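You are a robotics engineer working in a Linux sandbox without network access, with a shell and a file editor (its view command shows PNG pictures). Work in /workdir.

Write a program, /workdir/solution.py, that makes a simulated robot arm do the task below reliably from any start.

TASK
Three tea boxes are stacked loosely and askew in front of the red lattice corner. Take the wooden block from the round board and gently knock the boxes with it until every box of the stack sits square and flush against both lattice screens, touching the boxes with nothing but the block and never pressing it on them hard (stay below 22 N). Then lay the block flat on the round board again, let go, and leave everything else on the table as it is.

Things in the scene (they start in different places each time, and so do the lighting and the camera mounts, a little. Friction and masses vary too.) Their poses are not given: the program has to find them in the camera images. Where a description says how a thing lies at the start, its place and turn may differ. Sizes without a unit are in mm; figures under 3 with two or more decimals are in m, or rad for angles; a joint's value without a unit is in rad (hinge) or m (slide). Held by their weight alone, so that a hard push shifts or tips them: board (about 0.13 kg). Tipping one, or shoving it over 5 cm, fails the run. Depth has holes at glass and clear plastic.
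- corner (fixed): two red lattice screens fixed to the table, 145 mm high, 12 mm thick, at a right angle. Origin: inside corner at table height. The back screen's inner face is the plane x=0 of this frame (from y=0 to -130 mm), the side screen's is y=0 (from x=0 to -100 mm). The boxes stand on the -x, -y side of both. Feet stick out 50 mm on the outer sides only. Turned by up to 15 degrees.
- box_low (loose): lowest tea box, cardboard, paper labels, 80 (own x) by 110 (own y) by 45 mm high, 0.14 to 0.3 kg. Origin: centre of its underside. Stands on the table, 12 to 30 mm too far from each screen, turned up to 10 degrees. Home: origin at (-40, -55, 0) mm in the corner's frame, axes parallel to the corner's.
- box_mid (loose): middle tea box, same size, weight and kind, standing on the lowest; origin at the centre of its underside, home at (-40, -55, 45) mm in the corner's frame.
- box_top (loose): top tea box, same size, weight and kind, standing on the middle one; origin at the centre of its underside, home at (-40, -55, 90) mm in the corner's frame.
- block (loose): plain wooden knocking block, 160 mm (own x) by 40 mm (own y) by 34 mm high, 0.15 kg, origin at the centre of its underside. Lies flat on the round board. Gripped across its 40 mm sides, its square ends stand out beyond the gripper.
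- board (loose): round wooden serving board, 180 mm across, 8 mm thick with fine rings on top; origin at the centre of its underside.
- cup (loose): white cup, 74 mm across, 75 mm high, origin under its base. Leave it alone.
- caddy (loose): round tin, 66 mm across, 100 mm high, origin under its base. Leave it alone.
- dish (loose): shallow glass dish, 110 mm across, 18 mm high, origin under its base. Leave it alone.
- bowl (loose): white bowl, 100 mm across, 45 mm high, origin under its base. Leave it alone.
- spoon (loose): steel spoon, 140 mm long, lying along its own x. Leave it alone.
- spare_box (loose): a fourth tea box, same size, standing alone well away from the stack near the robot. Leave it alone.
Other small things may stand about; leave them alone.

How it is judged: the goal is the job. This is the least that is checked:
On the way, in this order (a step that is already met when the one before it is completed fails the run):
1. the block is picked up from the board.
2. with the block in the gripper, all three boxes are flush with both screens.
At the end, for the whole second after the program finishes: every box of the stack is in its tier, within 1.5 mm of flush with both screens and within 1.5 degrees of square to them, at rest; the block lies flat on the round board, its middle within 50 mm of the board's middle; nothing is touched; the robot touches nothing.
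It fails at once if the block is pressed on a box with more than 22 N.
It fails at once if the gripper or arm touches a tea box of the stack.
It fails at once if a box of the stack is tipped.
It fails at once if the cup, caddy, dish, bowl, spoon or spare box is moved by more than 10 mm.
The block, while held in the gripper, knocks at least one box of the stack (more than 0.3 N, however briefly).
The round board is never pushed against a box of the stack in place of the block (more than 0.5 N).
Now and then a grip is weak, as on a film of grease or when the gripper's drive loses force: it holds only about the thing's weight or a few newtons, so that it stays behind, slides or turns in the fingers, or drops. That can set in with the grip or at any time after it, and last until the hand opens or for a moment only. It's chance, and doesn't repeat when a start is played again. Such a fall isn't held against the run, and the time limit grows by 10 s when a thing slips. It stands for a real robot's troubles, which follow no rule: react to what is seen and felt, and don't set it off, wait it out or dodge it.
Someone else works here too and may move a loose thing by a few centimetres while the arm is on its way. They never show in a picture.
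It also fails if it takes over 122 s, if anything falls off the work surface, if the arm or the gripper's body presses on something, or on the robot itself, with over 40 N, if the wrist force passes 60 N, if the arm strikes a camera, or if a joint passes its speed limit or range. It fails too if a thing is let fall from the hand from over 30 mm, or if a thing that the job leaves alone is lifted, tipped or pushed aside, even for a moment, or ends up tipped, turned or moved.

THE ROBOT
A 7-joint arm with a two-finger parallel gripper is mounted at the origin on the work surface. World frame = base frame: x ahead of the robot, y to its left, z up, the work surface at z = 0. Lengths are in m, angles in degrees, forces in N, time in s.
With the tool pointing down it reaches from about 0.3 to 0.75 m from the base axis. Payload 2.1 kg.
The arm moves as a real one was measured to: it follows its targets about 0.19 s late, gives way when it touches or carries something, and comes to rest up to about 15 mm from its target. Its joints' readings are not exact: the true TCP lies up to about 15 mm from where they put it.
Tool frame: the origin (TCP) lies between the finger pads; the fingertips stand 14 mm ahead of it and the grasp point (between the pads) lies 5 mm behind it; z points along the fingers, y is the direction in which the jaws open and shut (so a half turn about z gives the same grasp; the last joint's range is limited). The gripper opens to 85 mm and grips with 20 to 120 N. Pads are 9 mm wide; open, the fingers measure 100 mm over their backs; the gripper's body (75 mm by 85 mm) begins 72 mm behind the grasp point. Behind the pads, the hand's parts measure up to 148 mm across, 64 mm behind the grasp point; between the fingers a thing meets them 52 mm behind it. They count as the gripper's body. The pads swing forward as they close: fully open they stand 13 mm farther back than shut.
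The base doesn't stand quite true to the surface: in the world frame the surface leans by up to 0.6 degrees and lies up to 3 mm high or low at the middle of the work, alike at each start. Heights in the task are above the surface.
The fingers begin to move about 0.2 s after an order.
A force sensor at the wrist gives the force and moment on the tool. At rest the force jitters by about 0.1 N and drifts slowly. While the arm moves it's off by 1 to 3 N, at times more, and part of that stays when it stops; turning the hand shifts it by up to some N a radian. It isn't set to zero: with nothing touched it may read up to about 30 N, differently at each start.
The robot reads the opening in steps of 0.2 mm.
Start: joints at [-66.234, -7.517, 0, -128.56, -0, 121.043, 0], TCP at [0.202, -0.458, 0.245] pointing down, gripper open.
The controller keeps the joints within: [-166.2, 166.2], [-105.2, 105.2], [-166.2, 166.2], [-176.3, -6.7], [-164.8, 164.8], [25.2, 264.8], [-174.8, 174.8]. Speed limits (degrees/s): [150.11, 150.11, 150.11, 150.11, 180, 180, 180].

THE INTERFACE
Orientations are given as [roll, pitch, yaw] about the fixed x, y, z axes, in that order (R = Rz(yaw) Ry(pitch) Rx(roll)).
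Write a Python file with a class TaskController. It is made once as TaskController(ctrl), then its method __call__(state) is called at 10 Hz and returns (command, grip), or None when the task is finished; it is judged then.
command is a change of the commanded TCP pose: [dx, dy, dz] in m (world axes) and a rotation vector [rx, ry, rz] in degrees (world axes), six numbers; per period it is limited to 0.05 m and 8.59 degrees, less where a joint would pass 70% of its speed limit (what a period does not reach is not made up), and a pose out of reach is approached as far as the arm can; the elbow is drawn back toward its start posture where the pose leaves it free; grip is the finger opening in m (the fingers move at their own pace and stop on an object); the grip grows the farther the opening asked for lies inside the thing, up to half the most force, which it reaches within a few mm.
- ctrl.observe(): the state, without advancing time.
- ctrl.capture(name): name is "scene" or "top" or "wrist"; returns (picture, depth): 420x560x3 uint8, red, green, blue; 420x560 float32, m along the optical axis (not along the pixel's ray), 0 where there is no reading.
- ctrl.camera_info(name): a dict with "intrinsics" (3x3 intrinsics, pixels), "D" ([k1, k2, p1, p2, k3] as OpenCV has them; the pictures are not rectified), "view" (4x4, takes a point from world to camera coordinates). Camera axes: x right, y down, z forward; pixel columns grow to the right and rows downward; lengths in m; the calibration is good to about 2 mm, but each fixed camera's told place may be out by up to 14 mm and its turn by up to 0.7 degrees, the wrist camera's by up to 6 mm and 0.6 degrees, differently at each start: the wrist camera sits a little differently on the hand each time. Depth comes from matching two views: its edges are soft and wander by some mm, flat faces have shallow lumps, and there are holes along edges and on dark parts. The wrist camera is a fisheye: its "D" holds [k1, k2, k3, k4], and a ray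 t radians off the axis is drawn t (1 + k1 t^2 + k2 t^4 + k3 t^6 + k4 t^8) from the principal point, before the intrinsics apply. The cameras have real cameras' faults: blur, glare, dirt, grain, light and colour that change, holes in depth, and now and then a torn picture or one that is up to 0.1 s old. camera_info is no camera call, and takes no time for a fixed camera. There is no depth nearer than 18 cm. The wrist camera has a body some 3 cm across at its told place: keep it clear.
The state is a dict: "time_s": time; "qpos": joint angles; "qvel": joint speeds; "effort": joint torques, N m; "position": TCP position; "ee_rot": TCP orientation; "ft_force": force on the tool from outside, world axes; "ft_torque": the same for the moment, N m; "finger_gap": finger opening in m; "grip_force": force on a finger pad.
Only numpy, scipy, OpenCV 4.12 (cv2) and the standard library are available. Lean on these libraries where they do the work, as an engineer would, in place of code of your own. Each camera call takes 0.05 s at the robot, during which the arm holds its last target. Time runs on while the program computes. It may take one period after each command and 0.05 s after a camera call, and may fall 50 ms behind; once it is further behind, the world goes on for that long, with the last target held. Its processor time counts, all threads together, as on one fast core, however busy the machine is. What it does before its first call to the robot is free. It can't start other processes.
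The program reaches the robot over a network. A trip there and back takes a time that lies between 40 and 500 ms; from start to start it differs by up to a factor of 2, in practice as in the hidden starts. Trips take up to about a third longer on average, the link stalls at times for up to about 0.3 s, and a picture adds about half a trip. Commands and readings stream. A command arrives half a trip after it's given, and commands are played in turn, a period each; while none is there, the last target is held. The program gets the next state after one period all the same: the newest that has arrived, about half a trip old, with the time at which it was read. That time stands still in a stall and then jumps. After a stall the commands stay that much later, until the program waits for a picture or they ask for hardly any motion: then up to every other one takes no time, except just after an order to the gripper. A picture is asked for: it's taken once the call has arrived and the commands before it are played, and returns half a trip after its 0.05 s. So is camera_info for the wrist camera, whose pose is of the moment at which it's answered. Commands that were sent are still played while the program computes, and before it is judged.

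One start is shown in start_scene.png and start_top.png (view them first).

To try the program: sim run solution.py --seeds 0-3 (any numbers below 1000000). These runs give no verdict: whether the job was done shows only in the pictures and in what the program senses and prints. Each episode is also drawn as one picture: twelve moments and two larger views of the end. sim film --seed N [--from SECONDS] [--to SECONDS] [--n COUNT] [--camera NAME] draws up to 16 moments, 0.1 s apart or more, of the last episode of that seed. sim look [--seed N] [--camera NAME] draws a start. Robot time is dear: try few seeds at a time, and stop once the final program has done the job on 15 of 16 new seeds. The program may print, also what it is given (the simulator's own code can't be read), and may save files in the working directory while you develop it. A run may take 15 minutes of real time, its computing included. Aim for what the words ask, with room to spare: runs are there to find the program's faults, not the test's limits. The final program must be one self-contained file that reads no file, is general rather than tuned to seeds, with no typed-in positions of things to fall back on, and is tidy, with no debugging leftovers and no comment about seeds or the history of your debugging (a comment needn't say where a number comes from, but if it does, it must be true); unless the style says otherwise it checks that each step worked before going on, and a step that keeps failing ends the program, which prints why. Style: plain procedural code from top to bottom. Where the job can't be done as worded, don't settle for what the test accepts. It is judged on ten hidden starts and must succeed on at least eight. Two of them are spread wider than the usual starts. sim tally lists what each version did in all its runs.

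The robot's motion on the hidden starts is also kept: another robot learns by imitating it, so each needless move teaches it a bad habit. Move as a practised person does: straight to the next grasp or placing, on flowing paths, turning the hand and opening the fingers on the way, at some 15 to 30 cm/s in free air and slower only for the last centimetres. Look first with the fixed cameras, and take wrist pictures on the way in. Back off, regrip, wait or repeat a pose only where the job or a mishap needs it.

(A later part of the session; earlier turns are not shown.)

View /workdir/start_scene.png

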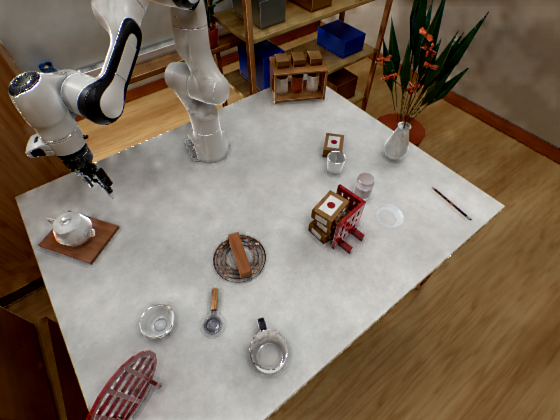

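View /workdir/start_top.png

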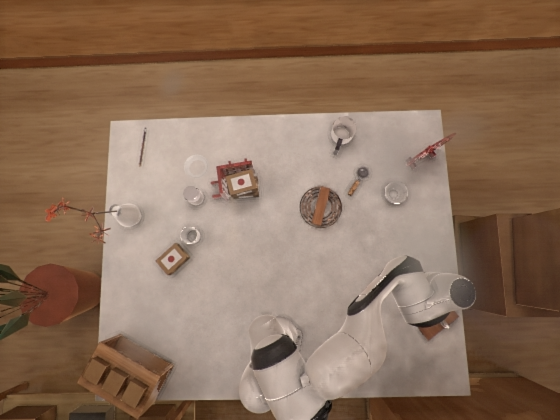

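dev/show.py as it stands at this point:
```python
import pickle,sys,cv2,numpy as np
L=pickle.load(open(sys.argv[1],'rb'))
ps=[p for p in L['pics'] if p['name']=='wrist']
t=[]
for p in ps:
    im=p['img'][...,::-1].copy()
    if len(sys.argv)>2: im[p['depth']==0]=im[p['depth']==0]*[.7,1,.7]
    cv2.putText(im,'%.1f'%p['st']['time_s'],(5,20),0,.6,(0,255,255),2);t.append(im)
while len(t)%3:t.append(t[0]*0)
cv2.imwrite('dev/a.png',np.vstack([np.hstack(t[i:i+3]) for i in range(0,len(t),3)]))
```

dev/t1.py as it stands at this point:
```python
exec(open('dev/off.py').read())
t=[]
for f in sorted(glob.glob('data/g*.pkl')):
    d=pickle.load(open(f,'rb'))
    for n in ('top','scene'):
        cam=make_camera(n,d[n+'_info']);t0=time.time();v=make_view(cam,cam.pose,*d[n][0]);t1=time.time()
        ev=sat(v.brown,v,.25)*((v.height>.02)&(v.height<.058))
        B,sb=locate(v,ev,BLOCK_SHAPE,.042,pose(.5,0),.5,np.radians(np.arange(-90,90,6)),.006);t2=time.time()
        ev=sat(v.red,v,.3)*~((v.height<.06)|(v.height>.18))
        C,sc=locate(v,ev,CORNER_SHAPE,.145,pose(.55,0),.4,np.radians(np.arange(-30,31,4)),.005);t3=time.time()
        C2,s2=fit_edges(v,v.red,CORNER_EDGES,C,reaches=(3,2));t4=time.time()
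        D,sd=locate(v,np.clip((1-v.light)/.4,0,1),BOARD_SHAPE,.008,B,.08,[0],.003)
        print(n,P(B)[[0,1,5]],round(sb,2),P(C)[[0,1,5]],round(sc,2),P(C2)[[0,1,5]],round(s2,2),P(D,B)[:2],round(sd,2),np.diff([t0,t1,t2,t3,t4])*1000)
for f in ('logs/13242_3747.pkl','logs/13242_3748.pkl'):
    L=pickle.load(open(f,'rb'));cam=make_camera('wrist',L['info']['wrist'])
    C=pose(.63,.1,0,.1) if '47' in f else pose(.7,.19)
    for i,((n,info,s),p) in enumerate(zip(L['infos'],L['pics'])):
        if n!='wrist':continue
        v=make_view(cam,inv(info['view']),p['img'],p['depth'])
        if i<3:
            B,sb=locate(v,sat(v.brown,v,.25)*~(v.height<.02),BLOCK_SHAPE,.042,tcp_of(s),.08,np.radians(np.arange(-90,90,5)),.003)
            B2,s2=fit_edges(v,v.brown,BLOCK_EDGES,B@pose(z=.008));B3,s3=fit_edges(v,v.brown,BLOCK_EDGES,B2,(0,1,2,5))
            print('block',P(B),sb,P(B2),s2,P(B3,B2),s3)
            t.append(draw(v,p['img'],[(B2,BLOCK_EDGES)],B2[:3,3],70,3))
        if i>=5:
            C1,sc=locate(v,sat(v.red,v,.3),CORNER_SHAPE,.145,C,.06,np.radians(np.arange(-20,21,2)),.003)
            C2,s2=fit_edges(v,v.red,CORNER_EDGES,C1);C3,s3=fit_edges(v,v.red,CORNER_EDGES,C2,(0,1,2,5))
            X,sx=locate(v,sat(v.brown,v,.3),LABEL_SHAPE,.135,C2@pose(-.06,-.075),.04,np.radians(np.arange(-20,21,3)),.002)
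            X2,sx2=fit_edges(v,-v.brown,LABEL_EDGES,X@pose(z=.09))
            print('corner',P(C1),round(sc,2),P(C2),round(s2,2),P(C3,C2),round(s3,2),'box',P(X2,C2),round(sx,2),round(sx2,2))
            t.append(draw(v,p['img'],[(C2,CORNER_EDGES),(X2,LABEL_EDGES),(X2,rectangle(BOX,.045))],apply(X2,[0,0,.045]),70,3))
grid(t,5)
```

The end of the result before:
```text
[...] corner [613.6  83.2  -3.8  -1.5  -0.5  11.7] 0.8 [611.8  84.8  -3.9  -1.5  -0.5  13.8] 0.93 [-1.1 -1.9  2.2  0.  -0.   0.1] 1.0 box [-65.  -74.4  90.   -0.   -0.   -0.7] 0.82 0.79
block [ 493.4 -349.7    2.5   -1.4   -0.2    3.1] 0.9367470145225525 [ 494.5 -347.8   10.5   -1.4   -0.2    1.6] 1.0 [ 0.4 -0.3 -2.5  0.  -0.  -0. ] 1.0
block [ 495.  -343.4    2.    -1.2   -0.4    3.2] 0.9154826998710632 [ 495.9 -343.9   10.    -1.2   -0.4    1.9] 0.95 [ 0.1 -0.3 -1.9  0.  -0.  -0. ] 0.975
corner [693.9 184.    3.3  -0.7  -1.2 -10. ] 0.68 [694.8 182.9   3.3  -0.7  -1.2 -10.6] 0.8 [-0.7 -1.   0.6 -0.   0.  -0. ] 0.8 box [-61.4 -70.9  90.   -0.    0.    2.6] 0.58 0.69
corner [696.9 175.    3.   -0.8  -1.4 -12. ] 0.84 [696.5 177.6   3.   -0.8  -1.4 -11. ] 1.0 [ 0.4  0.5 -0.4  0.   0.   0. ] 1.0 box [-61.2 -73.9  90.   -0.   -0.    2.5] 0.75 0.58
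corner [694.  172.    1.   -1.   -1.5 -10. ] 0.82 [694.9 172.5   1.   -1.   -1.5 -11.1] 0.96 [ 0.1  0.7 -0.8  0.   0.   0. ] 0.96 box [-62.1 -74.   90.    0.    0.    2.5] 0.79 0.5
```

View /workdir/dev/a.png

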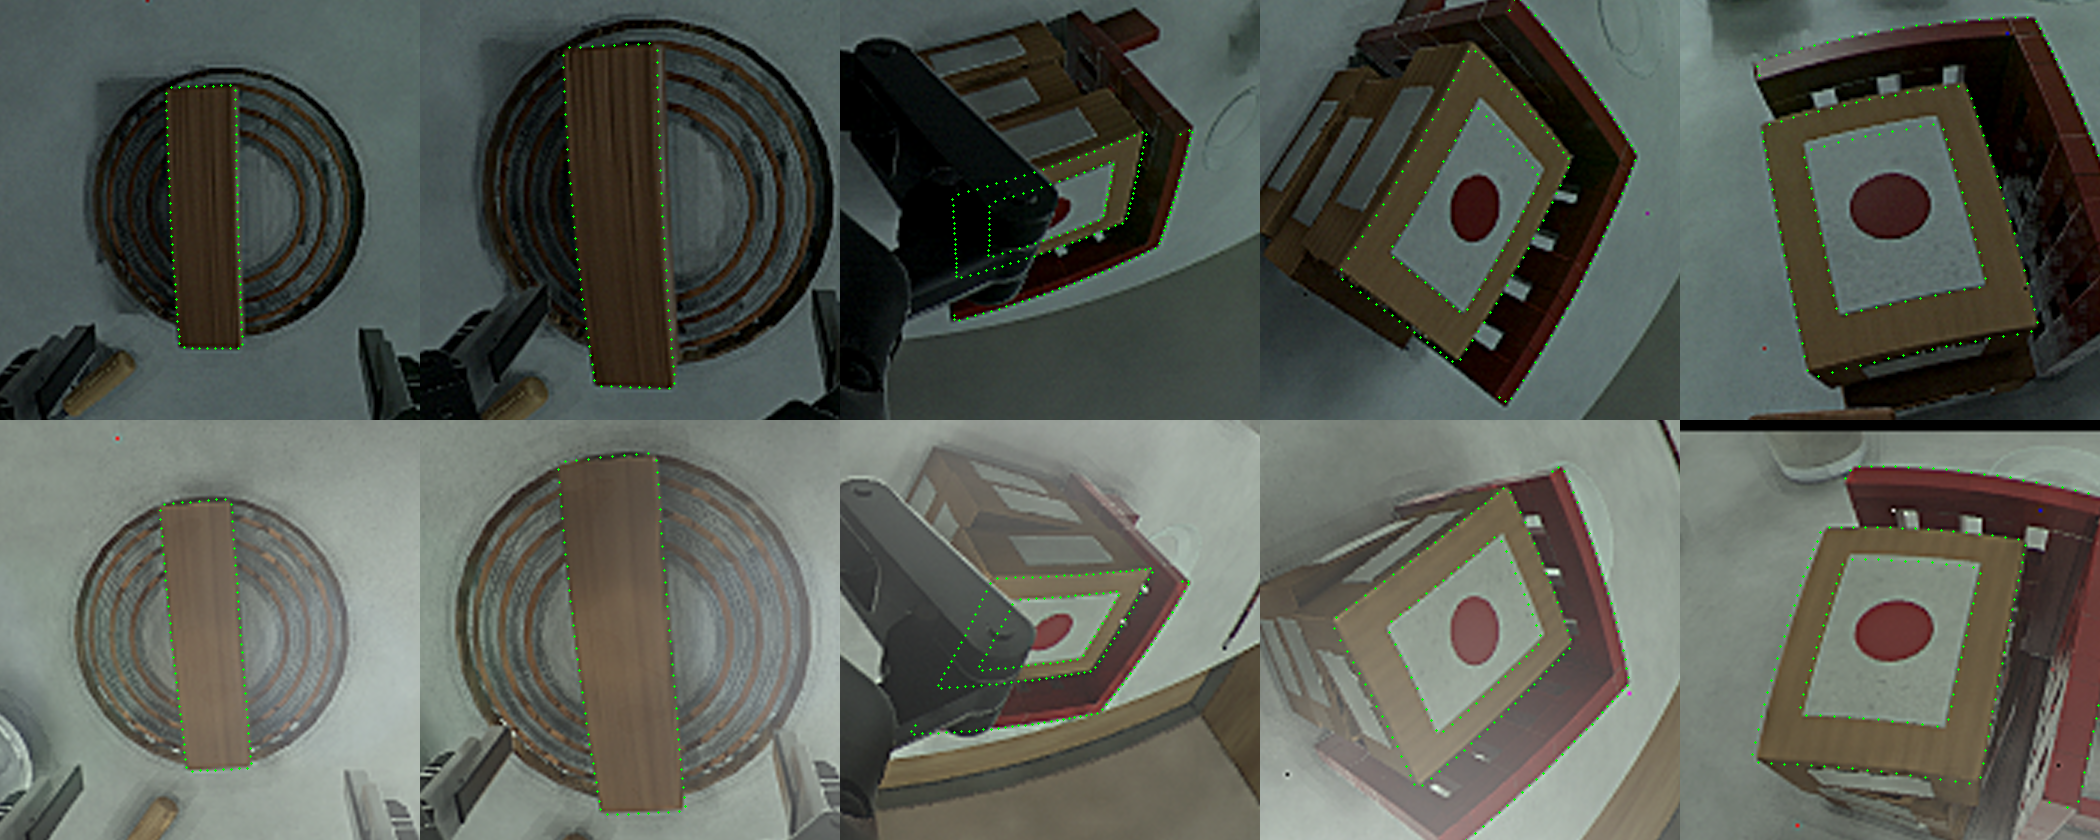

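```bash
cd /workdir; cat > dev/probe2.py <<'E'
def sat(a,v,full): return np.clip(a/(v.light+.1)/full,0,1)
def snap(bot,name):
    im,dp=bot.ctrl.capture(name); info=bot.ctrl.camera_info(name);cam=make_camera(name,info)
    return make_view(cam,cam.pose,im,dp)
def step(bot,T):
    d=difference(T,bot.T);d[3:]=np.degrees(d[3:]);bot.T=T;bot.p=T[:3,3];bot.R=Rotation.from_matrix(T[:3,:3])
    bot.st=yield d,bot.grip
def move(bot,T,dur,wait=0):
    T0=bot.T;d=difference(T,T0);n=int(dur*10)
    for i in range(1,n+1):
        s=i/n;s=s*s*(3-2*s);yield from step(bot,shifted(T0,d*s))
    for i in range(wait): yield from step(bot,bot.T)
DOWN=np.diag([1.,-1,-1,1])
def job(bot):
    v=snap(bot,'top')
    B,sb=locate(v,sat(v.brown,v,.25)*((v.height>.02)&(v.height<.058)),BLOCK_SHAPE,.042,pose(.5,0),.5,np.radians(np.arange(-90,90,6)),.006)
    C,sc=locate(v,sat(v.red,v,.3)*~((v.height<.06)|(v.height>.18)),CORNER_SHAPE,.145,pose(.55,0),.4,np.radians(np.arange(-30,31,4)),.005)
    yield from move(bot,B@pose(z=.11)@DOWN,2,5);v=snap(bot,'wrist')
    B,sb=locate(v,sat(v.brown,v,.25)*~(v.height<.02),BLOCK_SHAPE,.042,B,.08,np.radians(np.arange(-20,20,4)),.003)
    B,s2=fit_edges(v,v.brown,BLOCK_EDGES,B@pose(z=.008))
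    yield from move(bot,B@pose(z=.02)@DOWN,1.2,3);bot.grip=.02
    yield from move(bot,bot.T,.8)
    yield from move(bot,B@pose(z=.15)@DOWN,1)
    yield from move(bot,C@pose(-.06,-.26,.19,-np.pi/2)@DOWN,2,5);v=snap(bot,'wrist')
    C,sc=locate(v,sat(v.red,v,.3),CORNER_SHAPE,.145,C,.06,np.radians(np.arange(-10,11,2)),.003)
    C,s=fit_edges(v,v.red,CORNER_EDGES,C,(0,1,2,5));print(s)
    for k,(x,y,yaw,u) in enumerate(((-.06,-.25,-np.pi/2,C[:3,1]),(-.22,-.06,0,C[:3,0]))):
        if k: yield from move(bot,C@pose(-.2,-.23,.1,-np.pi/4)@DOWN,1.5,3);snap(bot,'wrist')
        for z in (.053,.098):
            yield from move(bot,C@pose(x,y,z,yaw)@DOWN,1.5,5)
            f0=bot.st['ft_force'];T0=bot.T
            for i in range(100):
                yield from step(bot,shifted(bot.T,np.r_[u*.0015,0,0,0]))
                if (f0-bot.st['ft_force'])@u>11:break
            yield from move(bot,bot.T,1)
            if not k: snap(bot,'wrist')
            yield from move(bot,T0,1)
    yield from move(bot,C@pose(-.16,-.2,.14,-np.pi/4)@DOWN,1.5,5);snap(bot,'wrist')
    yield from move(bot,C@pose(-.09,-.22,.17,-np.pi/2)@DOWN,1.5,5);snap(bot,'wrist')
    LOG['C']=C
class TaskController:
    def __init__(s,ctrl): s.bot=SimpleNamespace(ctrl=ctrl,grip=.085);s.g=None
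    def __call__(s,st):
        if s.g is None:
            b=s.bot;b.st=st;b.T=tcp_of(st);s.g=job(b);return next(s.g)
        try: return s.g.send(st)
        except StopIteration: return None
E
cat dev/a_head.py dev/b_see.py dev/probe2.py dev/wrap.py > dev/p.py; time sim run dev/p.py --seeds 1-2
```

```text
seed 1: ran (64.25 s, 0.06 s of it while the program computed)
  peaks (forces smoothed over 0.04 s; joint_speed as a share of its limit): {'wrist_N': 15.02, 'joint_speed': 0.47}
  printed:
    0.9629629629629629
    LOG /workdir/logs/13627_5732.pkl
seed 2: ran (61.69 s)
  peaks (forces smoothed over 0.04 s; joint_speed as a share of its limit): {'wrist_N': 14.14, 'joint_speed': 0.55}
  printed:
    0.9629629629629629
    LOG /workdir/logs/13620_5733.pkl
seed 1 drawn, picture: /workdir/pics/film_12_1.png
seed 2 drawn, picture: /workdir/pics/film_12_2.png
2 run

real	1m15.319s
user	0m0.018s
sys	0m0.015s
```

```bash
cd /workdir; cat > dev/t2.py <<'E'
exec(open('dev/off.py').read())
L=pickle.load(open(sys.argv[1],'rb'));C=L['C'];f0=None
for s,c,g,p,R in L['steps'][70::3]:
    T=np.eye(4);T[:3,:3]=R;T[:3,3]=p;M=tcp_of(s);e=difference(inv(C)@M,inv(C)@T)
    if f0 is None:f0=s['ft_force'];m0=s['ft_torque']
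    print('%.1f'%s['time_s'],P(M,C)[:3],e[:3]*1000,np.degrees(e[3:]),(s['ft_force']-f0)@C[:3,:3],(s['ft_torque']-m0)@C[:3,:3]*100)
E
python3 dev/t2.py logs/13620_5733.pkl; python3 dev/show.py logs/13620_5733.pkl
```

View /workdir/dev/a.png

```text
7.8 [ -71.2 -441.6  158.2] [  -0.4 -114.3  -25.8] [-0.5 -0.2 41.1] [0. 0. 0.] [0. 0. 0.]
8.1 [ -65.7 -374.7  168.6] [  -0.3 -101.1  -23.1] [-0.6 -0.2 37.1] [1.7 0.7 0.6] [-3.9 -8.5  1.2]
8.4 [ -63.2 -310.3  176.6] [ -0.6 -65.9 -19.3] [-0.8 -0.3 25. ] [ 2.1 -0.6 -0.8] [ -7.6 -12.8   2.4]
8.7 [ -63.6 -263.7  181.8] [ -1.2 -21.5 -14.4] [-1.  -0.2  9.3] [ 2.4  0.4 -2.4] [-11.2 -13.5   2. ]
9.0 [ -62.7 -246.1  185.9] [ -0.4  -3.9 -10.3] [-1.  -0.3  2.3] [ 0.4 -0.2 -0.9] [-15.5 -15.2   2.4]
9.9 [ -62.7 -247.   186. ] [-0.6 -4.   4.7] [-0.8 -0.1  1.1] [ 0.5 -0.4 -0.8] [-14.8 -17.3   2.4]
10.2 [ -62.7 -247.2  185.9] [-1.2 -2.2 40.1] [-0.4  0.2  0.4] [ 0.4 -0.5 -0.8] [-19.3 -14.5   4.5]
10.5 [ -64.9 -247.5  171.3] [-4.1 -0.3 67.9] [-0.   1.2 -0.5] [ 0.8  0.  -0. ] [-19.5 -15.6   4.2]
10.8 [ -65.2 -247.2  130.2] [-5.   2.  62.3] [ 0.5  1.5 -1.3] [ 0.7 -0.1 -0.8] [-19.7 -15.6   3.7]
11.1 [ -65.5 -247.    88.4] [-5.5  3.  35.4] [ 0.8  1.5 -1.6] [-0.5 -0.  -0.4] [-20.  -15.5   2.1]
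11.4 [ -65.1 -247.5   58.5] [-5.1  2.5  5.5] [ 0.8  1.3 -1.3] [ 1.  -0.4 -0.6] [-21.  -15.4   3.8]
11.7 [ -65.2 -247.8   49.2] [-5.2  0.7 -3.8] [ 0.8  1.3 -1.2] [ 0.6 -0.1 -1.1] [-19.9 -14.2   2.8]
12.0 [ -64.9 -247.8   49.3] [-4.9 -3.8 -3.7] [ 0.7  1.3 -1.1] [ 0.9 -0.2 -0.7] [-20.6 -15.    2.4]
12.3 [ -65.2 -245.5   49.3] [-5.2 -6.  -3.7] [ 0.7  1.3 -0.9] [ 1.1 -0.3 -1. ] [-20.  -14.9   2.4]
12.6 [ -65.6 -241.    49.4] [-5.6 -6.  -3.6] [ 0.6  1.3 -0.4] [ 0.7 -0.7 -1.2] [-19.1 -14.3   2.4]
12.9 [ -66.1 -237.2   49.4] [-6.1 -6.7 -3.6] [ 0.6  1.2 -0. ] [ 0.7 -0.1 -1. ] [-18.6 -14.5   4.1]
13.2 [ -66.5 -233.2   49.5] [-6.5 -7.2 -3.5] [0.6 1.2 0.4] [ 0.7 -0.4 -1.1] [-18.9 -14.8   4.1]
13.5 [ -67.  -229.2   49.6] [-7.  -7.7 -3.4] [0.6 1.2 0.7] [ 0.6 -0.  -0.7] [-18.8 -15.7   3.8]
13.8 [ -67.6 -224.8   49.7] [-7.6 -7.8 -3.3] [0.6 1.2 0.7] [ 0.8 -0.1 -0.8] [-18.5 -15.4   3.4]
14.1 [ -68.2 -220.5   49.7] [-8.2 -8.  -3.3] [0.5 1.2 0.7] [ 1.4  0.  -0.9] [-19.6 -14.6   3. ]
14.4 [ -68.9 -216.2   49.8] [-8.9 -8.2 -3.2] [0.5 1.2 0.7] [ 1.1 -0.3 -0.8] [-17.8 -15.5   2.6]
14.7 [ -69.5 -211.9   50. ] [-9.5 -8.4 -3. ] [0.5 1.2 0.8] [ 1.   0.2 -1. ] [-17.7 -14.8   3.9]
15.0 [ -69.6 -207.5   50.5] [-9.6 -8.5 -2.5] [0.5 1.1 0.8] [ 0.6 -0.2 -0.7] [-17.9 -14.7   2.4]
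15.3 [ -69.7 -203.1   50.9] [-9.7 -8.6 -2.1] [0.5 1.1 0.8] [ 0.7 -0.1 -0.7] [-17.9 -14.4   1.9]
15.6 [ -69.8 -199.6   50.8] [-9.8 -9.6 -2.2] [0.5 1.  0.7] [ 0.1 -1.4 -0. ] [-54.7  -4.5   4.9]
15.9 [ -69.6 -199.1   50.9] [ -9.6 -13.6  -2.1] [0.4 1.  0.6] [ 0.5 -2.  -0.3] [-78.4  -8.9   2.9]
16.2 [ -68.7 -195.3   51. ] [ -8.7 -14.3  -2. ] [0.4 0.9 0.5] [ 1.3 -2.5 -0.7] [-81.8 -18.5  -1.7]
16.5 [ -68.1 -190.8   51. ] [ -8.1 -14.3  -2. ] [0.4 0.8 0.4] [ 1.3 -2.7 -0.4] [-81.5 -21.   -1.3]
16.8 [ -67.7 -186.4   51.1] [ -7.7 -14.4  -1.9] [0.4 0.8 0.4] [ 1.2 -2.9 -0.7] [-81.8 -21.3  -0.4]
17.1 [ -67.5 -183.8   51. ] [ -7.5 -16.3  -2. ] [0.4 0.7 0.4] [ 0.4 -4.3 -0.2] [-119.8   -5.3    1.3]
17.4 [ -67.2 -182.4   51.3] [ -7.2 -19.4  -1.7] [0.3 0.6 0.2] [ 0.9 -5.2 -0.3] [-170.2  -28.1   -6.8]
17.7 [ -66.1 -181.3   51.3] [ -6.1 -22.8  -1.7] [0.3 0.6 0.1] [ 1.1 -7.3  0.1] [-198.3  -12.5    3. ]
18.0 [ -65.7 -180.9   51.5] [ -5.7 -26.9  -1.5] [0.1 0.5 0.1] [ 0.6 -8.6  0.7] [-243.1   -9.     8.6]
18.3 [ -64.9 -180.2   51.7] [ -4.9 -30.7  -1.3] [-0.1  0.4  0.1] [ 1.3 -9.5  1.2] [-279.3  -20.2    7.7]
18.6 [ -63.5 -179.1   51.8] [ -3.5 -32.6  -1.2] [-0.2  0.2  0. ] [  0.2 -11.5   1.7] [-322.2   -3.7    7.7]
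18.9 [ -63.4 -179.    52. ] [ -3.4 -32.5  -1. ] [-0.5  0.2  0. ] [  0.6 -13.    1.5] [-365.2   -8.4   12.7]
19.2 [ -63.4 -179.    52.1] [ -3.4 -32.5  -0.9] [-0.5  0.2  0.1] [  0.3 -12.5   1.9] [-361.3   -6.7   12. ]
19.5 [ -63.4 -179.    52.1] [ -3.4 -32.5  -0.9] [-0.6  0.2  0.1] [  0.5 -12.7   1.8] [-361.9   -6.5   11.9]
20.4 [ -63.3 -178.9   52.2] [ -3.3 -10.1  -0.8] [-0.6  0.2  0.1] [  0.4 -12.5   1.9] [-359.2   -7.3   11.8]
20.7 [ -63.3 -179.2   52.2] [-3.3 34.3 -0.8] [-0.6  0.2  0.1] [-0.1 -8.4  1.2] [-243.2    7.4   14.7]
21.0 [ -62.6 -184.5   51.3] [-2.6 62.6 -1.7] [-0.7  0.3 -0.1] [ 0.8  1.5 -0.6] [ -0.1 -10.7   2.4]
21.3 [ -59.3 -229.9   47.6] [ 0.7 20.1 -7.6] [-1.1  0.8 -0.3] [ 0.3  0.6 -1.3] [-19.9 -15.3   3.8]
21.6 [ -58.9 -254.8   45.6] [  1.1  -4.8 -19.1] [-1.2  1.1 -0.3] [ 0.4 -0.9 -0.7] [-20.6 -14.9   4. ]
21.9 [ -57.9 -254.4   47.7] [  2.1  -4.4 -30.1] [-1.2  0.9 -0.3] [ 1.  -0.8 -0.8] [-14.2 -12.5   2.4]
22.2 [ -53.1 -253.5   58.1] [  6.9  -3.5 -32. ] [-1.1 -0.  -0.3] [ 0.5 -0.  -0.6] [-14.  -13.1   2.8]
22.5 [ -52.4 -253.1   71.4] [  7.6  -3.1 -26. ] [-1.  -0.2 -0.3] [ 0.4 -0.6 -1.3] [-13.8 -10.7   4.7]
22.8 [ -52.7 -252.8   83.2] [  7.3  -2.8 -14.8] [-1.  -0.2 -0.3] [ 0.4 -0.6 -0.6] [-14.1 -10.2   3.2]
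23.1 [ -52.9 -252.6   88.4] [ 7.1 -2.6 -9.6] [-1.  -0.2 -0.3] [ 0.7 -0.  -0.6] [-14.3 -10.4   3.3]
23.4 [ -53.4 -252.3   88.1] [ 6.6 -6.8 -9.9] [-1.  -0.2 -0.2] [ 0.6  0.2 -0.7] [-14.2 -10.2   3.6]
23.7 [ -53.6 -250.8   88.1] [ 6.4 -9.8 -9.9] [-0.9 -0.2 -0.1] [ 0.7 -0.3 -0.4] [-15.2 -10.2   3.7]
24.0 [ -54.  -246.8   88.1] [  6.  -10.3  -9.9] [-0.8 -0.2  0.2] [ 0.5 -0.2 -0.9] [-15.2 -10.4   3.2]
24.3 [ -54.4 -242.9   88.2] [  5.6 -10.9  -9.8] [-0.7 -0.2  0.6] [ 0.8 -0.2 -0.8] [-15.3 -10.5   3.5]
24.6 [ -54.8 -239.1   88.2] [  5.2 -11.6  -9.8] [-0.5 -0.2  0.9] [ 0.8 -0.4 -0.6] [-15.3 -10.1   3.1]
24.9 [ -55.3 -234.9   88.3] [  4.7 -11.9  -9.7] [-0.5 -0.2  1.1] [ 0.8 -0.1 -0.7] [-15.1  -9.9   4.1]
25.2 [ -55.9 -230.2   88.4] [  4.1 -11.7  -9.6] [-0.4 -0.2  1.2] [ 0.8  0.  -1.4] [-16.1 -10.7   2. ]
25.5 [ -56.5 -225.7   88.4] [  3.5 -11.7  -9.6] [-0.4 -0.2  1.1] [ 0.1 -0.3 -0.6] [-15.9 -10.    3. ]
25.8 [ -57.2 -221.1   88.5] [  2.8 -11.6  -9.5] [-0.4 -0.2  1.1] [ 0.6 -0.2 -0.6] [-15.3 -11.    3.2]
26.1 [ -57.8 -216.6   88.6] [  2.2 -11.6  -9.4] [-0.3 -0.2  1.1] [ 0.9 -0.5 -0.6] [-16.  -10.5   2.8]
26.4 [ -58.5 -212.1   88.7] [  1.5 -11.6  -9.3] [-0.3 -0.2  1.1] [ 0.4 -0.3 -1.1] [-16.1 -10.7   2.7]
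26.7 [ -59.3 -207.6   88.8] [  0.7 -11.6  -9.2] [-0.3 -0.2  1.1] [ 0.5 -0.5 -1.4] [-15.8  -9.2   4.6]
27.0 [ -60.  -203.2   88.9] [  0.  -11.7  -9.1] [-0.2 -0.2  1.1] [ 0.2 -0.3 -1.2] [-16.1 -11.1   3.4]
27.3 [ -60.8 -198.9   89. ] [ -0.8 -11.9  -9. ] [-0.2 -0.2  1.1] [ 0.6 -0.3 -1. ] [-15.7 -10.4   3.8]
27.6 [ -61.5 -194.4   89.1] [ -1.5 -11.9  -8.9] [-0.2 -0.2  1.1] [ 0.6 -0.7 -1. ] [-16.  -10.6   3.7]
27.9 [ -61.9 -190.    89.8] [ -1.9 -12.   -8.2] [-0.1 -0.2  1.1] [ 0.8 -0.3 -0.7] [-16.1 -11.6   3.4]
28.2 [ -62.6 -186.2   90.3] [ -2.6 -12.7  -7.7] [-0.1 -0.2  1. ] [ 0.8 -1.6 -0.9] [-56.9 -13.2   4.8]
28.5 [ -63.3 -185.5   90.3] [ -3.3 -16.5  -7.7] [-0.2 -0.   1. ] [ 0.6 -2.7 -0.6] [-88.9  -0.1  13. ]
28.8 [ -64.9 -183.3   90.2] [ -4.9 -18.8  -7.8] [-0.2  0.2  1.1] [ 0.2 -3.8 -0.4] [-106.1   17.    20.9]
29.1 [ -66.  -180.6   90.3] [ -6.  -20.6  -7.7] [-0.3  0.3  1. ] [ 0.1 -5.4 -0.8] [-165.3   12.1   21.2]
29.4 [ -66.5 -180.4   90.4] [ -6.5 -24.9  -7.6] [-0.3  0.5  0.9] [-0.3 -7.1 -0.8] [-212.1   12.5   19.5]
29.7 [ -67.2 -180.1   90.4] [ -7.2 -29.1  -7.6] [-0.4  0.6  0.6] [-0.3 -9.1 -1. ] [-263.8   14.1   19.3]
30.0 [ -67.7 -179.9   90.6] [ -7.7 -31.9  -7.4] [-0.5  0.7  0.5] [ -0.7 -11.2  -0.8] [-315.9   12.7   23.8]
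30.3 [ -67.8 -179.8   90.7] [ -7.8 -31.8  -7.3] [-0.6  0.8  0.4] [ -0.6 -12.8  -0.9] [-358.3   12.7   27.8]
30.6 [ -67.7 -179.8   90.8] [ -7.7 -31.8  -7.2] [-0.7  0.8  0.4] [ -0.5 -12.6  -1. ] [-357.3   14.2   27.7]
30.9 [ -67.7 -179.8   90.9] [ -7.7 -31.8  -7.1] [-0.7  0.8  0.4] [ -0.5 -13.   -0.6] [-356.    15.6   28.1]
31.8 [ -67.7 -179.8   90.9] [-7.7 -9.8 -7.1] [-0.8  0.8  0.5] [ -0.5 -12.7  -1. ] [-353.4   16.    27.8]
32.1 [ -67.6 -180.1   90.9] [-7.6 33.9 -7.1] [-0.8  0.8  0.4] [-1.2 -8.1 -0.6] [-227.9   36.7   27.4]
32.4 [ -66.5 -185.3   90.9] [-6.5 61.8 -7.1] [-0.9  0.8  0.1] [ 0.9  1.6 -0.5] [  0.  -11.2   2.7]
32.7 [ -58.8 -230.9   90.1] [ 8.  18.1 -8. ] [-1.3  0.8 -2.4] [ 0.8 -0.3 -0.9] [-19.4 -14.6   3.2]
33.0 [ -57.6 -254.9   89. ] [ 38.7 -10.1  -9.6] [ -1.5   0.9 -11.7] [ 0.4 -0.4 -1. ] [-19.2 -18.3   4.3]
33.3 [ -69.8 -250.6   87.5] [ 67.2 -11.6 -11.6] [ -1.4   1.  -20.1] [ 1.3 -0.3 -1.4] [-13.4 -19.4   1.9]
33.6 [-102.1 -241.6   86.8] [ 73.3  -8.1 -12.9] [ -1.    1.4 -21.8] [ 0.7 -0.  -1. ] [ -9.3 -16.6   2.7]
33.9 [-143.6 -234.4   87.8] [ 54.6  -4.1 -12.2] [ -0.6   1.6 -16.3] [-0.3 -0.1 -0.9] [ -5.2 -11.8   2.4]
34.2 [-180.2 -230.5   89.5] [ 19.8  -0.5 -10.5] [-0.4  1.7 -6. ] [ 0.8  0.6 -0.4] [-2.  -7.5  1.9]
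35.1 [-198.8 -231.3   92.7] [ 2.2 -9.5 -5. ] [-0.4  1.4 -2.9] [ 0.8  0.2 -1.1] [-1.7 -9.3  1.4]
35.4 [-198.8 -231.1   92.7] [  6.4 -45.1   4.9] [ -0.5   1.4 -12.2] [ 0.6  0.1 -1.1] [-3.8 -9.6  2.3]
35.7 [-202.1 -214.5   91.9] [  8.9 -78.   17.8] [ -0.5   1.1 -20.6] [ 1.4 -0.2 -1.5] [-5.8 -7.2  1.9]
36.0 [-211.8 -170.4   84.5] [  4.7 -80.6  23.2] [ -0.1   0.8 -22.3] [ 1.3  0.7 -0.2] [ 0.6 -3.6  0.8]
36.3 [-223.5 -122.2   70.3] [ -3.8 -60.   16.7] [ -0.    0.8 -16.7] [ 0.4  1.  -0.5] [ 4.   2.6 -0. ]
36.6 [-227.9  -81.7   59.1] [ -7.9 -21.7   6.1] [-0.   0.8 -6.4] [ 0.9  1.1 -1. ] [ 8.   5.9 -0.2]
36.9 [-228.9  -63.5   52.2] [-8.9 -3.5 -0.8] [ 0.   1.  -1.7] [ 0.6  1.2 -1. ] [ 7.5  7.2 -1.1]
37.2 [-227.6  -63.3   51.6] [-12.1  -3.3  -1.4] [-0.   1.  -1.2] [ 0.8  1.1 -1. ] [ 4.2  7.  -1. ]
37.5 [-225.8  -63.8   51.9] [-14.8  -3.8  -1.1] [-0.1  0.8 -1. ] [ 0.4  0.8 -0.6] [ 5.7  8.7 -1. ]
37.8 [-220.7  -64.2   52.3] [-14.2  -4.2  -0.7] [-0.1  0.6 -0.9] [ 1.2  0.9 -0.7] [ 4.5  7.5 -1. ]
38.1 [-215.7  -64.2   51.9] [-13.7  -4.2  -1.1] [-0.2  0.4 -0.8] [ 1.   0.6 -1.1] [ 5.9  9.3 -2. ]
38.4 [-210.4  -64.2   51.7] [-12.9  -4.2  -1.3] [-0.2  0.2 -0.7] [ 0.9  0.6 -0.8] [ 6.1  9.6 -1.7]
38.7 [-205.2  -64.2   51.5] [-12.2  -4.2  -1.5] [-0.1 -0.1 -0.6] [ 0.3  1.1 -0.8] [ 5.  10.5 -0.9]
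39.0 [-200.   -64.2   51.3] [-11.5  -4.2  -1.7] [-0.1 -0.3 -0.5] [ 0.7  0.9 -1. ] [ 5.  11.  -1.2]
39.3 [-194.9  -64.2   51.1] [-10.9  -4.2  -1.9] [-0.1 -0.5 -0.5] [ 0.7  0.3 -1.2] [ 5.7 11.2 -1.2]
39.6 [-189.7  -64.2   50.8] [-10.2  -4.2  -2.2] [-0.1 -0.7 -0.4] [ 1.   0.8 -1.2] [ 5.7 11.7 -0.6]
39.9 [-187.9  -64.5   50.3] [-12.9  -4.5  -2.7] [-0.3 -0.5 -0.2] [-1.5  0.8 -0.1] [ 3.4 63.3 -0.7]
40.2 [-186.6  -65.    50.5] [-16.1  -5.   -2.5] [-0.6 -0.3 -0.1] [-2.1  0.5 -0.1] [ 3.3 81.8  1.3]
40.5 [-182.   -65.5   50.4] [-16.   -5.5  -2.6] [-0.6 -0.3 -0.1] [-2.1  0.5 -0.4] [-0.  80.3  0.2]
40.8 [-177.6  -65.7   50.4] [-16.1  -5.7  -2.6] [-0.6 -0.3 -0.1] [-2.   0.6  0. ] [-1.7 80.2  0.2]
41.1 [-173.2  -65.7   50.3] [-16.2  -5.7  -2.7] [-0.6 -0.3 -0.1] [-2.   0.8  0.1] [-1.2 78.6  0.5]
41.4 [-168.7  -65.8   50.3] [-16.2  -5.8  -2.7] [-0.6 -0.3 -0.1] [-2.1  0.5  0.2] [-1.7 96.2  1. ]
41.7 [-166.   -65.9   50.3] [-18.   -5.9  -2.7] [-0.7 -0.1 -0.1] [-3.   0.8  0.2] [ -6.2 100.   -0.6]
42.0 [-164.2  -65.8   50. ] [-20.7  -5.8  -3. ] [-0.8  0.2 -0.1] [-5.2  0.3  1. ] [-10.5 150.2   0.5]
42.3 [-162.5  -66.    50.5] [-23.5  -6.   -2.5] [-0.9  0.4 -0. ] [-5.8 -0.2  1.8] [-29.3 178.9  -4.2]
42.6 [-162.2  -66.2   49.9] [-27.7  -6.2  -3.1] [-1.   0.9  0. ] [-7.6 -0.1  2.4] [-15.9 225.8   0.3]
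42.9 [-162.1  -66.3   50.2] [-32.1  -6.3  -2.8] [-1.2  1.3  0. ] [-9.9 -0.6  3. ] [-19.1 272.6   0.4]
43.2 [-161.9  -66.4   50.5] [-31.9  -6.4  -2.5] [-1.3  1.7  0.1] [-11.4  -0.6   3.9] [-25.4 321.5  -2.6]
43.5 [-161.8  -66.5   50.7] [-31.8  -6.5  -2.3] [-1.4  2.   0.1] [-12.3  -0.5   4.4] [-29.5 339.8  -1.3]
43.8 [-161.8  -66.6   50.7] [-31.8  -6.6  -2.3] [-1.4  2.1  0.1] [-12.4  -0.4   4.7] [-27.9 342.2  -0.6]
44.1 [-161.8  -66.6   50.7] [-22.5  -6.6  -2.3] [-1.4  2.1  0.1] [-12.3  -0.8   4.4] [-27.7 339.   -0.3]
44.4 [-161.9  -66.5   50.7] [13.1 -6.5 -2.3] [-1.4  2.1  0.1] [-12.2  -0.9   4.3] [-37.6 332.9  -3.6]
44.7 [-162.6  -65.4   49.8] [48.1 -5.4 -3.2] [-1.4  1.9  0.3] [-1.6  0.3 -0.1] [-12.   67.6  -3.2]
45.0 [-180.5  -59.9   41.4] [ 39.5   0.1 -12.2] [-0.8  1.1  1. ] [ 0.7  0.4 -1.5] [ 6.6  4.9 -0.7]
45.3 [-211.3  -59.    41.8] [  8.7   1.  -19.1] [-0.8  1.2  1.1] [-0.6  1.1 -1.1] [ 7.9 13.8 -1.7]
45.6 [-216.8  -60.6   46.6] [  3.2  -0.6 -26.7] [-0.6  1.   1. ] [ 0.6  0.5 -0.8] [ 5.9 10.2 -1.1]
45.9 [-213.6  -59.    54.1] [  6.4   1.  -32.2] [-0.2  0.2  1. ] [ 0.4  0.8 -1.3] [ 6.1 10.5 -1.4]
46.2 [-211.9  -59.    66.4] [  8.1   1.  -29.4] [-0.1 -0.1  1. ] [ 1.   1.4 -1.3] [ 4.2 11.4 -1.3]
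46.5 [-211.8  -59.6   80. ] [  8.2   0.4 -18. ] [-0.2 -0.2  1. ] [ 0.8  0.6 -1.3] [ 5.3  9.7 -0.2]
46.8 [-211.9  -59.8   88.1] [ 8.1  0.2 -9.9] [-0.2 -0.3  1. ] [ 0.5  0.7 -0.8] [ 4.7 11.2 -0.7]
47.1 [-212.2  -59.9   89.1] [ 4.8  0.1 -8.9] [-0.2 -0.3  1. ] [ 0.7  0.9 -1.2] [ 5.5 10.7 -1. ]
47.4 [-212.4  -60.    89. ] [ 0.1 -0.  -9. ] [-0.3 -0.3  1. ] [ 0.9  0.9 -0.8] [ 5.5 11.3 -1.5]
47.7 [-212.   -60.7   89. ] [-4.  -0.7 -9. ] [-0.3 -0.3  0.9] [ 0.8  1.  -1.1] [ 5.5 11.3 -1.3]
48.0 [-210.9  -62.3   89. ] [-7.4 -2.3 -9. ] [-0.3 -0.3  0.7] [ 0.9  0.9 -1.1] [ 4.6 11.8 -0.3]
48.3 [-207.6  -62.4   90.9] [-8.6 -2.4 -7.1] [-0.2 -0.5  0.5] [ 0.9  1.  -0.8] [ 5.3 12.6 -1.5]
48.6 [-204.3  -62.6   93.3] [-9.8 -2.6 -4.7] [-0.1 -0.7  0.3] [ 0.3  1.1 -1.1] [ 4.4 11.8 -1.1]
48.9 [-200.8  -62.6   95.1] [-10.8  -2.6  -2.9] [-0.1 -0.8  0.1] [ 0.6  1.4 -1.3] [ 4.4 13.7 -1.9]
49.2 [-196.8  -62.2   95.1] [-11.3  -2.2  -2.9] [-0.2 -0.8 -0. ] [ 0.8  0.9 -0.8] [ 5.2 11.4 -1.4]
49.5 [-192.6  -61.8   95. ] [-11.6  -1.8  -3. ] [-0.2 -0.8 -0.2] [ 1.   0.8 -1.2] [ 5.9 13.  -1. ]
49.8 [-188.1  -61.5   95. ] [-11.6  -1.5  -3. ] [-0.3 -0.8 -0.3] [ 0.9  1.1 -1. ] [ 4.2 11.6 -1.2]
50.1 [-183.6  -61.7   95. ] [-11.6  -1.7  -3. ] [-0.3 -0.8 -0.3] [ 0.7  1.1 -1. ] [ 4.8 12.  -1.1]
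50.4 [-179.   -61.8   95. ] [-11.5  -1.8  -3. ] [-0.3 -0.8 -0.3] [ 0.7  1.  -0.6] [ 5.2 13.2 -0.3]
50.7 [-174.5  -61.9   95. ] [-11.5  -1.9  -3. ] [-0.4 -0.9 -0.3] [ 0.9  0.7 -1.4] [ 4.9 13.6 -0.3]
51.0 [-170.1  -62.    95. ] [-11.6  -2.   -3. ] [-0.4 -0.9 -0.2] [ 0.4  0.8 -0.7] [ 5.8 12.5 -1.5]
51.3 [-165.4  -62.1   95. ] [-11.4  -2.1  -3. ] [-0.4 -0.9 -0.2] [ 0.6  1.2 -0.9] [ 5.3 12.8 -1.3]
51.6 [-161.7  -62.4   94.8] [-12.2  -2.4  -3.2] [-0.5 -0.8 -0.2] [-0.7  0.6  0.1] [ 6.2 51.6  2. ]
51.9 [-161.4  -62.6   94.8] [-16.4  -2.6  -3.2] [-0.7 -0.4 -0. ] [-2.5  0.9  0.3] [ 5.4 97.5  2.9]
52.2 [-161.1  -62.9   95.1] [-20.6  -2.9  -2.9] [-1.  -0.1  0.1] [-4.6  0.7  1.8] [  4.8 149.3   4.9]
52.5 [-160.9  -63.1   95.5] [-24.9  -3.1  -2.5] [-1.1  0.3  0.2] [-6.3  0.7  2.2] [  2.4 198.8   5.8]
52.8 [-160.6  -63.2   95.9] [-29.1  -3.2  -2.1] [-1.2  0.7  0.2] [-8.6  0.4  2.7] [  2.4 246.9   5.8]
53.1 [-160.4  -63.3   96.1] [-31.9  -3.3  -1.9] [-1.4  1.1  0.3] [-10.4   0.6   4. ] [ -1.4 298.4   4.5]
53.4 [-160.3  -63.5   96.4] [-31.8  -3.5  -1.6] [-1.5  1.6  0.3] [-12.4   0.5   4.4] [ -3.1 348.    2.8]
53.7 [-160.2  -63.5   96.5] [-31.7  -3.5  -1.5] [-1.6  1.7  0.3] [-12.7   0.6   4.4] [ -4.2 350.6   1.7]
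54.0 [-160.2  -63.5   96.5] [-31.7  -3.5  -1.5] [-1.6  1.7  0.3] [-13.    0.6   4.4] [ -3.8 351.4   1.3]
54.3 [-160.2  -63.5   96.5] [-12.   -3.5  -1.5] [-1.6  1.7  0.3] [-12.9   0.3   4.4] [ -2.7 351.3   1.7]
54.6 [-160.3  -63.4   96.5] [27.5 -3.4 -1.5] [-1.6  1.8  0.3] [-10.5   0.4   3.1] [-17.9 302.7  -1.7]
54.9 [-162.   -62.1   92.4] [55.4 -2.1 -5.6] [-1.2  1.2  0.5] [ 1.1  0.5 -0.5] [ 7.8 -3.7 -1.8]
55.2 [-190.6  -60.4   85.7] [ 26.5   6.4 -14.3] [-0.8  1.3  3.1] [ 0.8  0.4 -1.3] [ 6.5  7.4 -1.4]
55.5 [-214.8  -60.6   89.2] [-10.4  35.7 -19.7] [-0.6  1.3 12.4] [ 0.9  1.1 -0.9] [ 8.7 12.9 -1.4]
55.8 [-211.2  -71.9   94. ] [-24.2  65.1 -27.1] [-0.5  1.  21.1] [ 0.9  2.3 -0.2] [11.8 10.2 -1.6]
56.1 [-191.3 -107.5  102.6] [-20.8  67.9 -30. ] [-0.5  0.1 22.8] [ 1.6  0.2 -0.1] [7.  4.1 0.6]
56.4 [-174.4 -151.5  114.6] [-13.6  46.7 -24.9] [-0.6 -0.1 17.2] [ 0.6  1.3 -1.9] [ 2.  -0.5 -0.6]
56.7 [-164.4 -187.8  124.5] [ -4.4  12.2 -15.5] [-0.6 -0.2  6.8] [ 0.3 -0.1  0.1] [-4.2 -2.7  1. ]
57.0 [-159.2 -202.6  129.4] [  0.8  -2.6 -10.6] [-0.6 -0.3  1.9] [ 1.2  0.7 -0.5] [-2.9 -4.5  1.6]
57.9 [-159.3 -202.8  129.5] [ -6.6  -0.7 -13.6] [-0.6 -0.2  6. ] [ 0.9  0.3 -1. ] [ 0.7 -3.3  1. ]
58.2 [-158.6 -203.3  130.1] [-23.3   3.8 -20.5] [-0.7 -0.2 16.2] [ 1.   0.3 -1.6] [ 0.9 -2.   1.2]
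58.5 [-150.2 -207.6  138.5] [-35.5   5.3 -21. ] [-0.7 -0.4 22.4] [ 0.7  0.2 -0.8] [-2.  -3.9  1.7]
58.8 [-133.7 -214.3  150.9] [-36.4   3.6 -16. ] [-0.8 -0.6 21.6] [ 0.3  0.6 -0.4] [-7.  -5.7  0.9]
59.1 [-114.2 -219.6  159. ] [-24.2   0.4 -11. ] [-0.9 -0.6 13.6] [ 0.8  0.1 -1.1] [-10.7  -9.1   3.5]
59.4 [ -99.  -223.5  164.3] [-9.  -3.5 -5.7] [-0.9 -0.6  4.3] [ 0.4 -0.7 -1.3] [-14.  -12.4   2.1]
```

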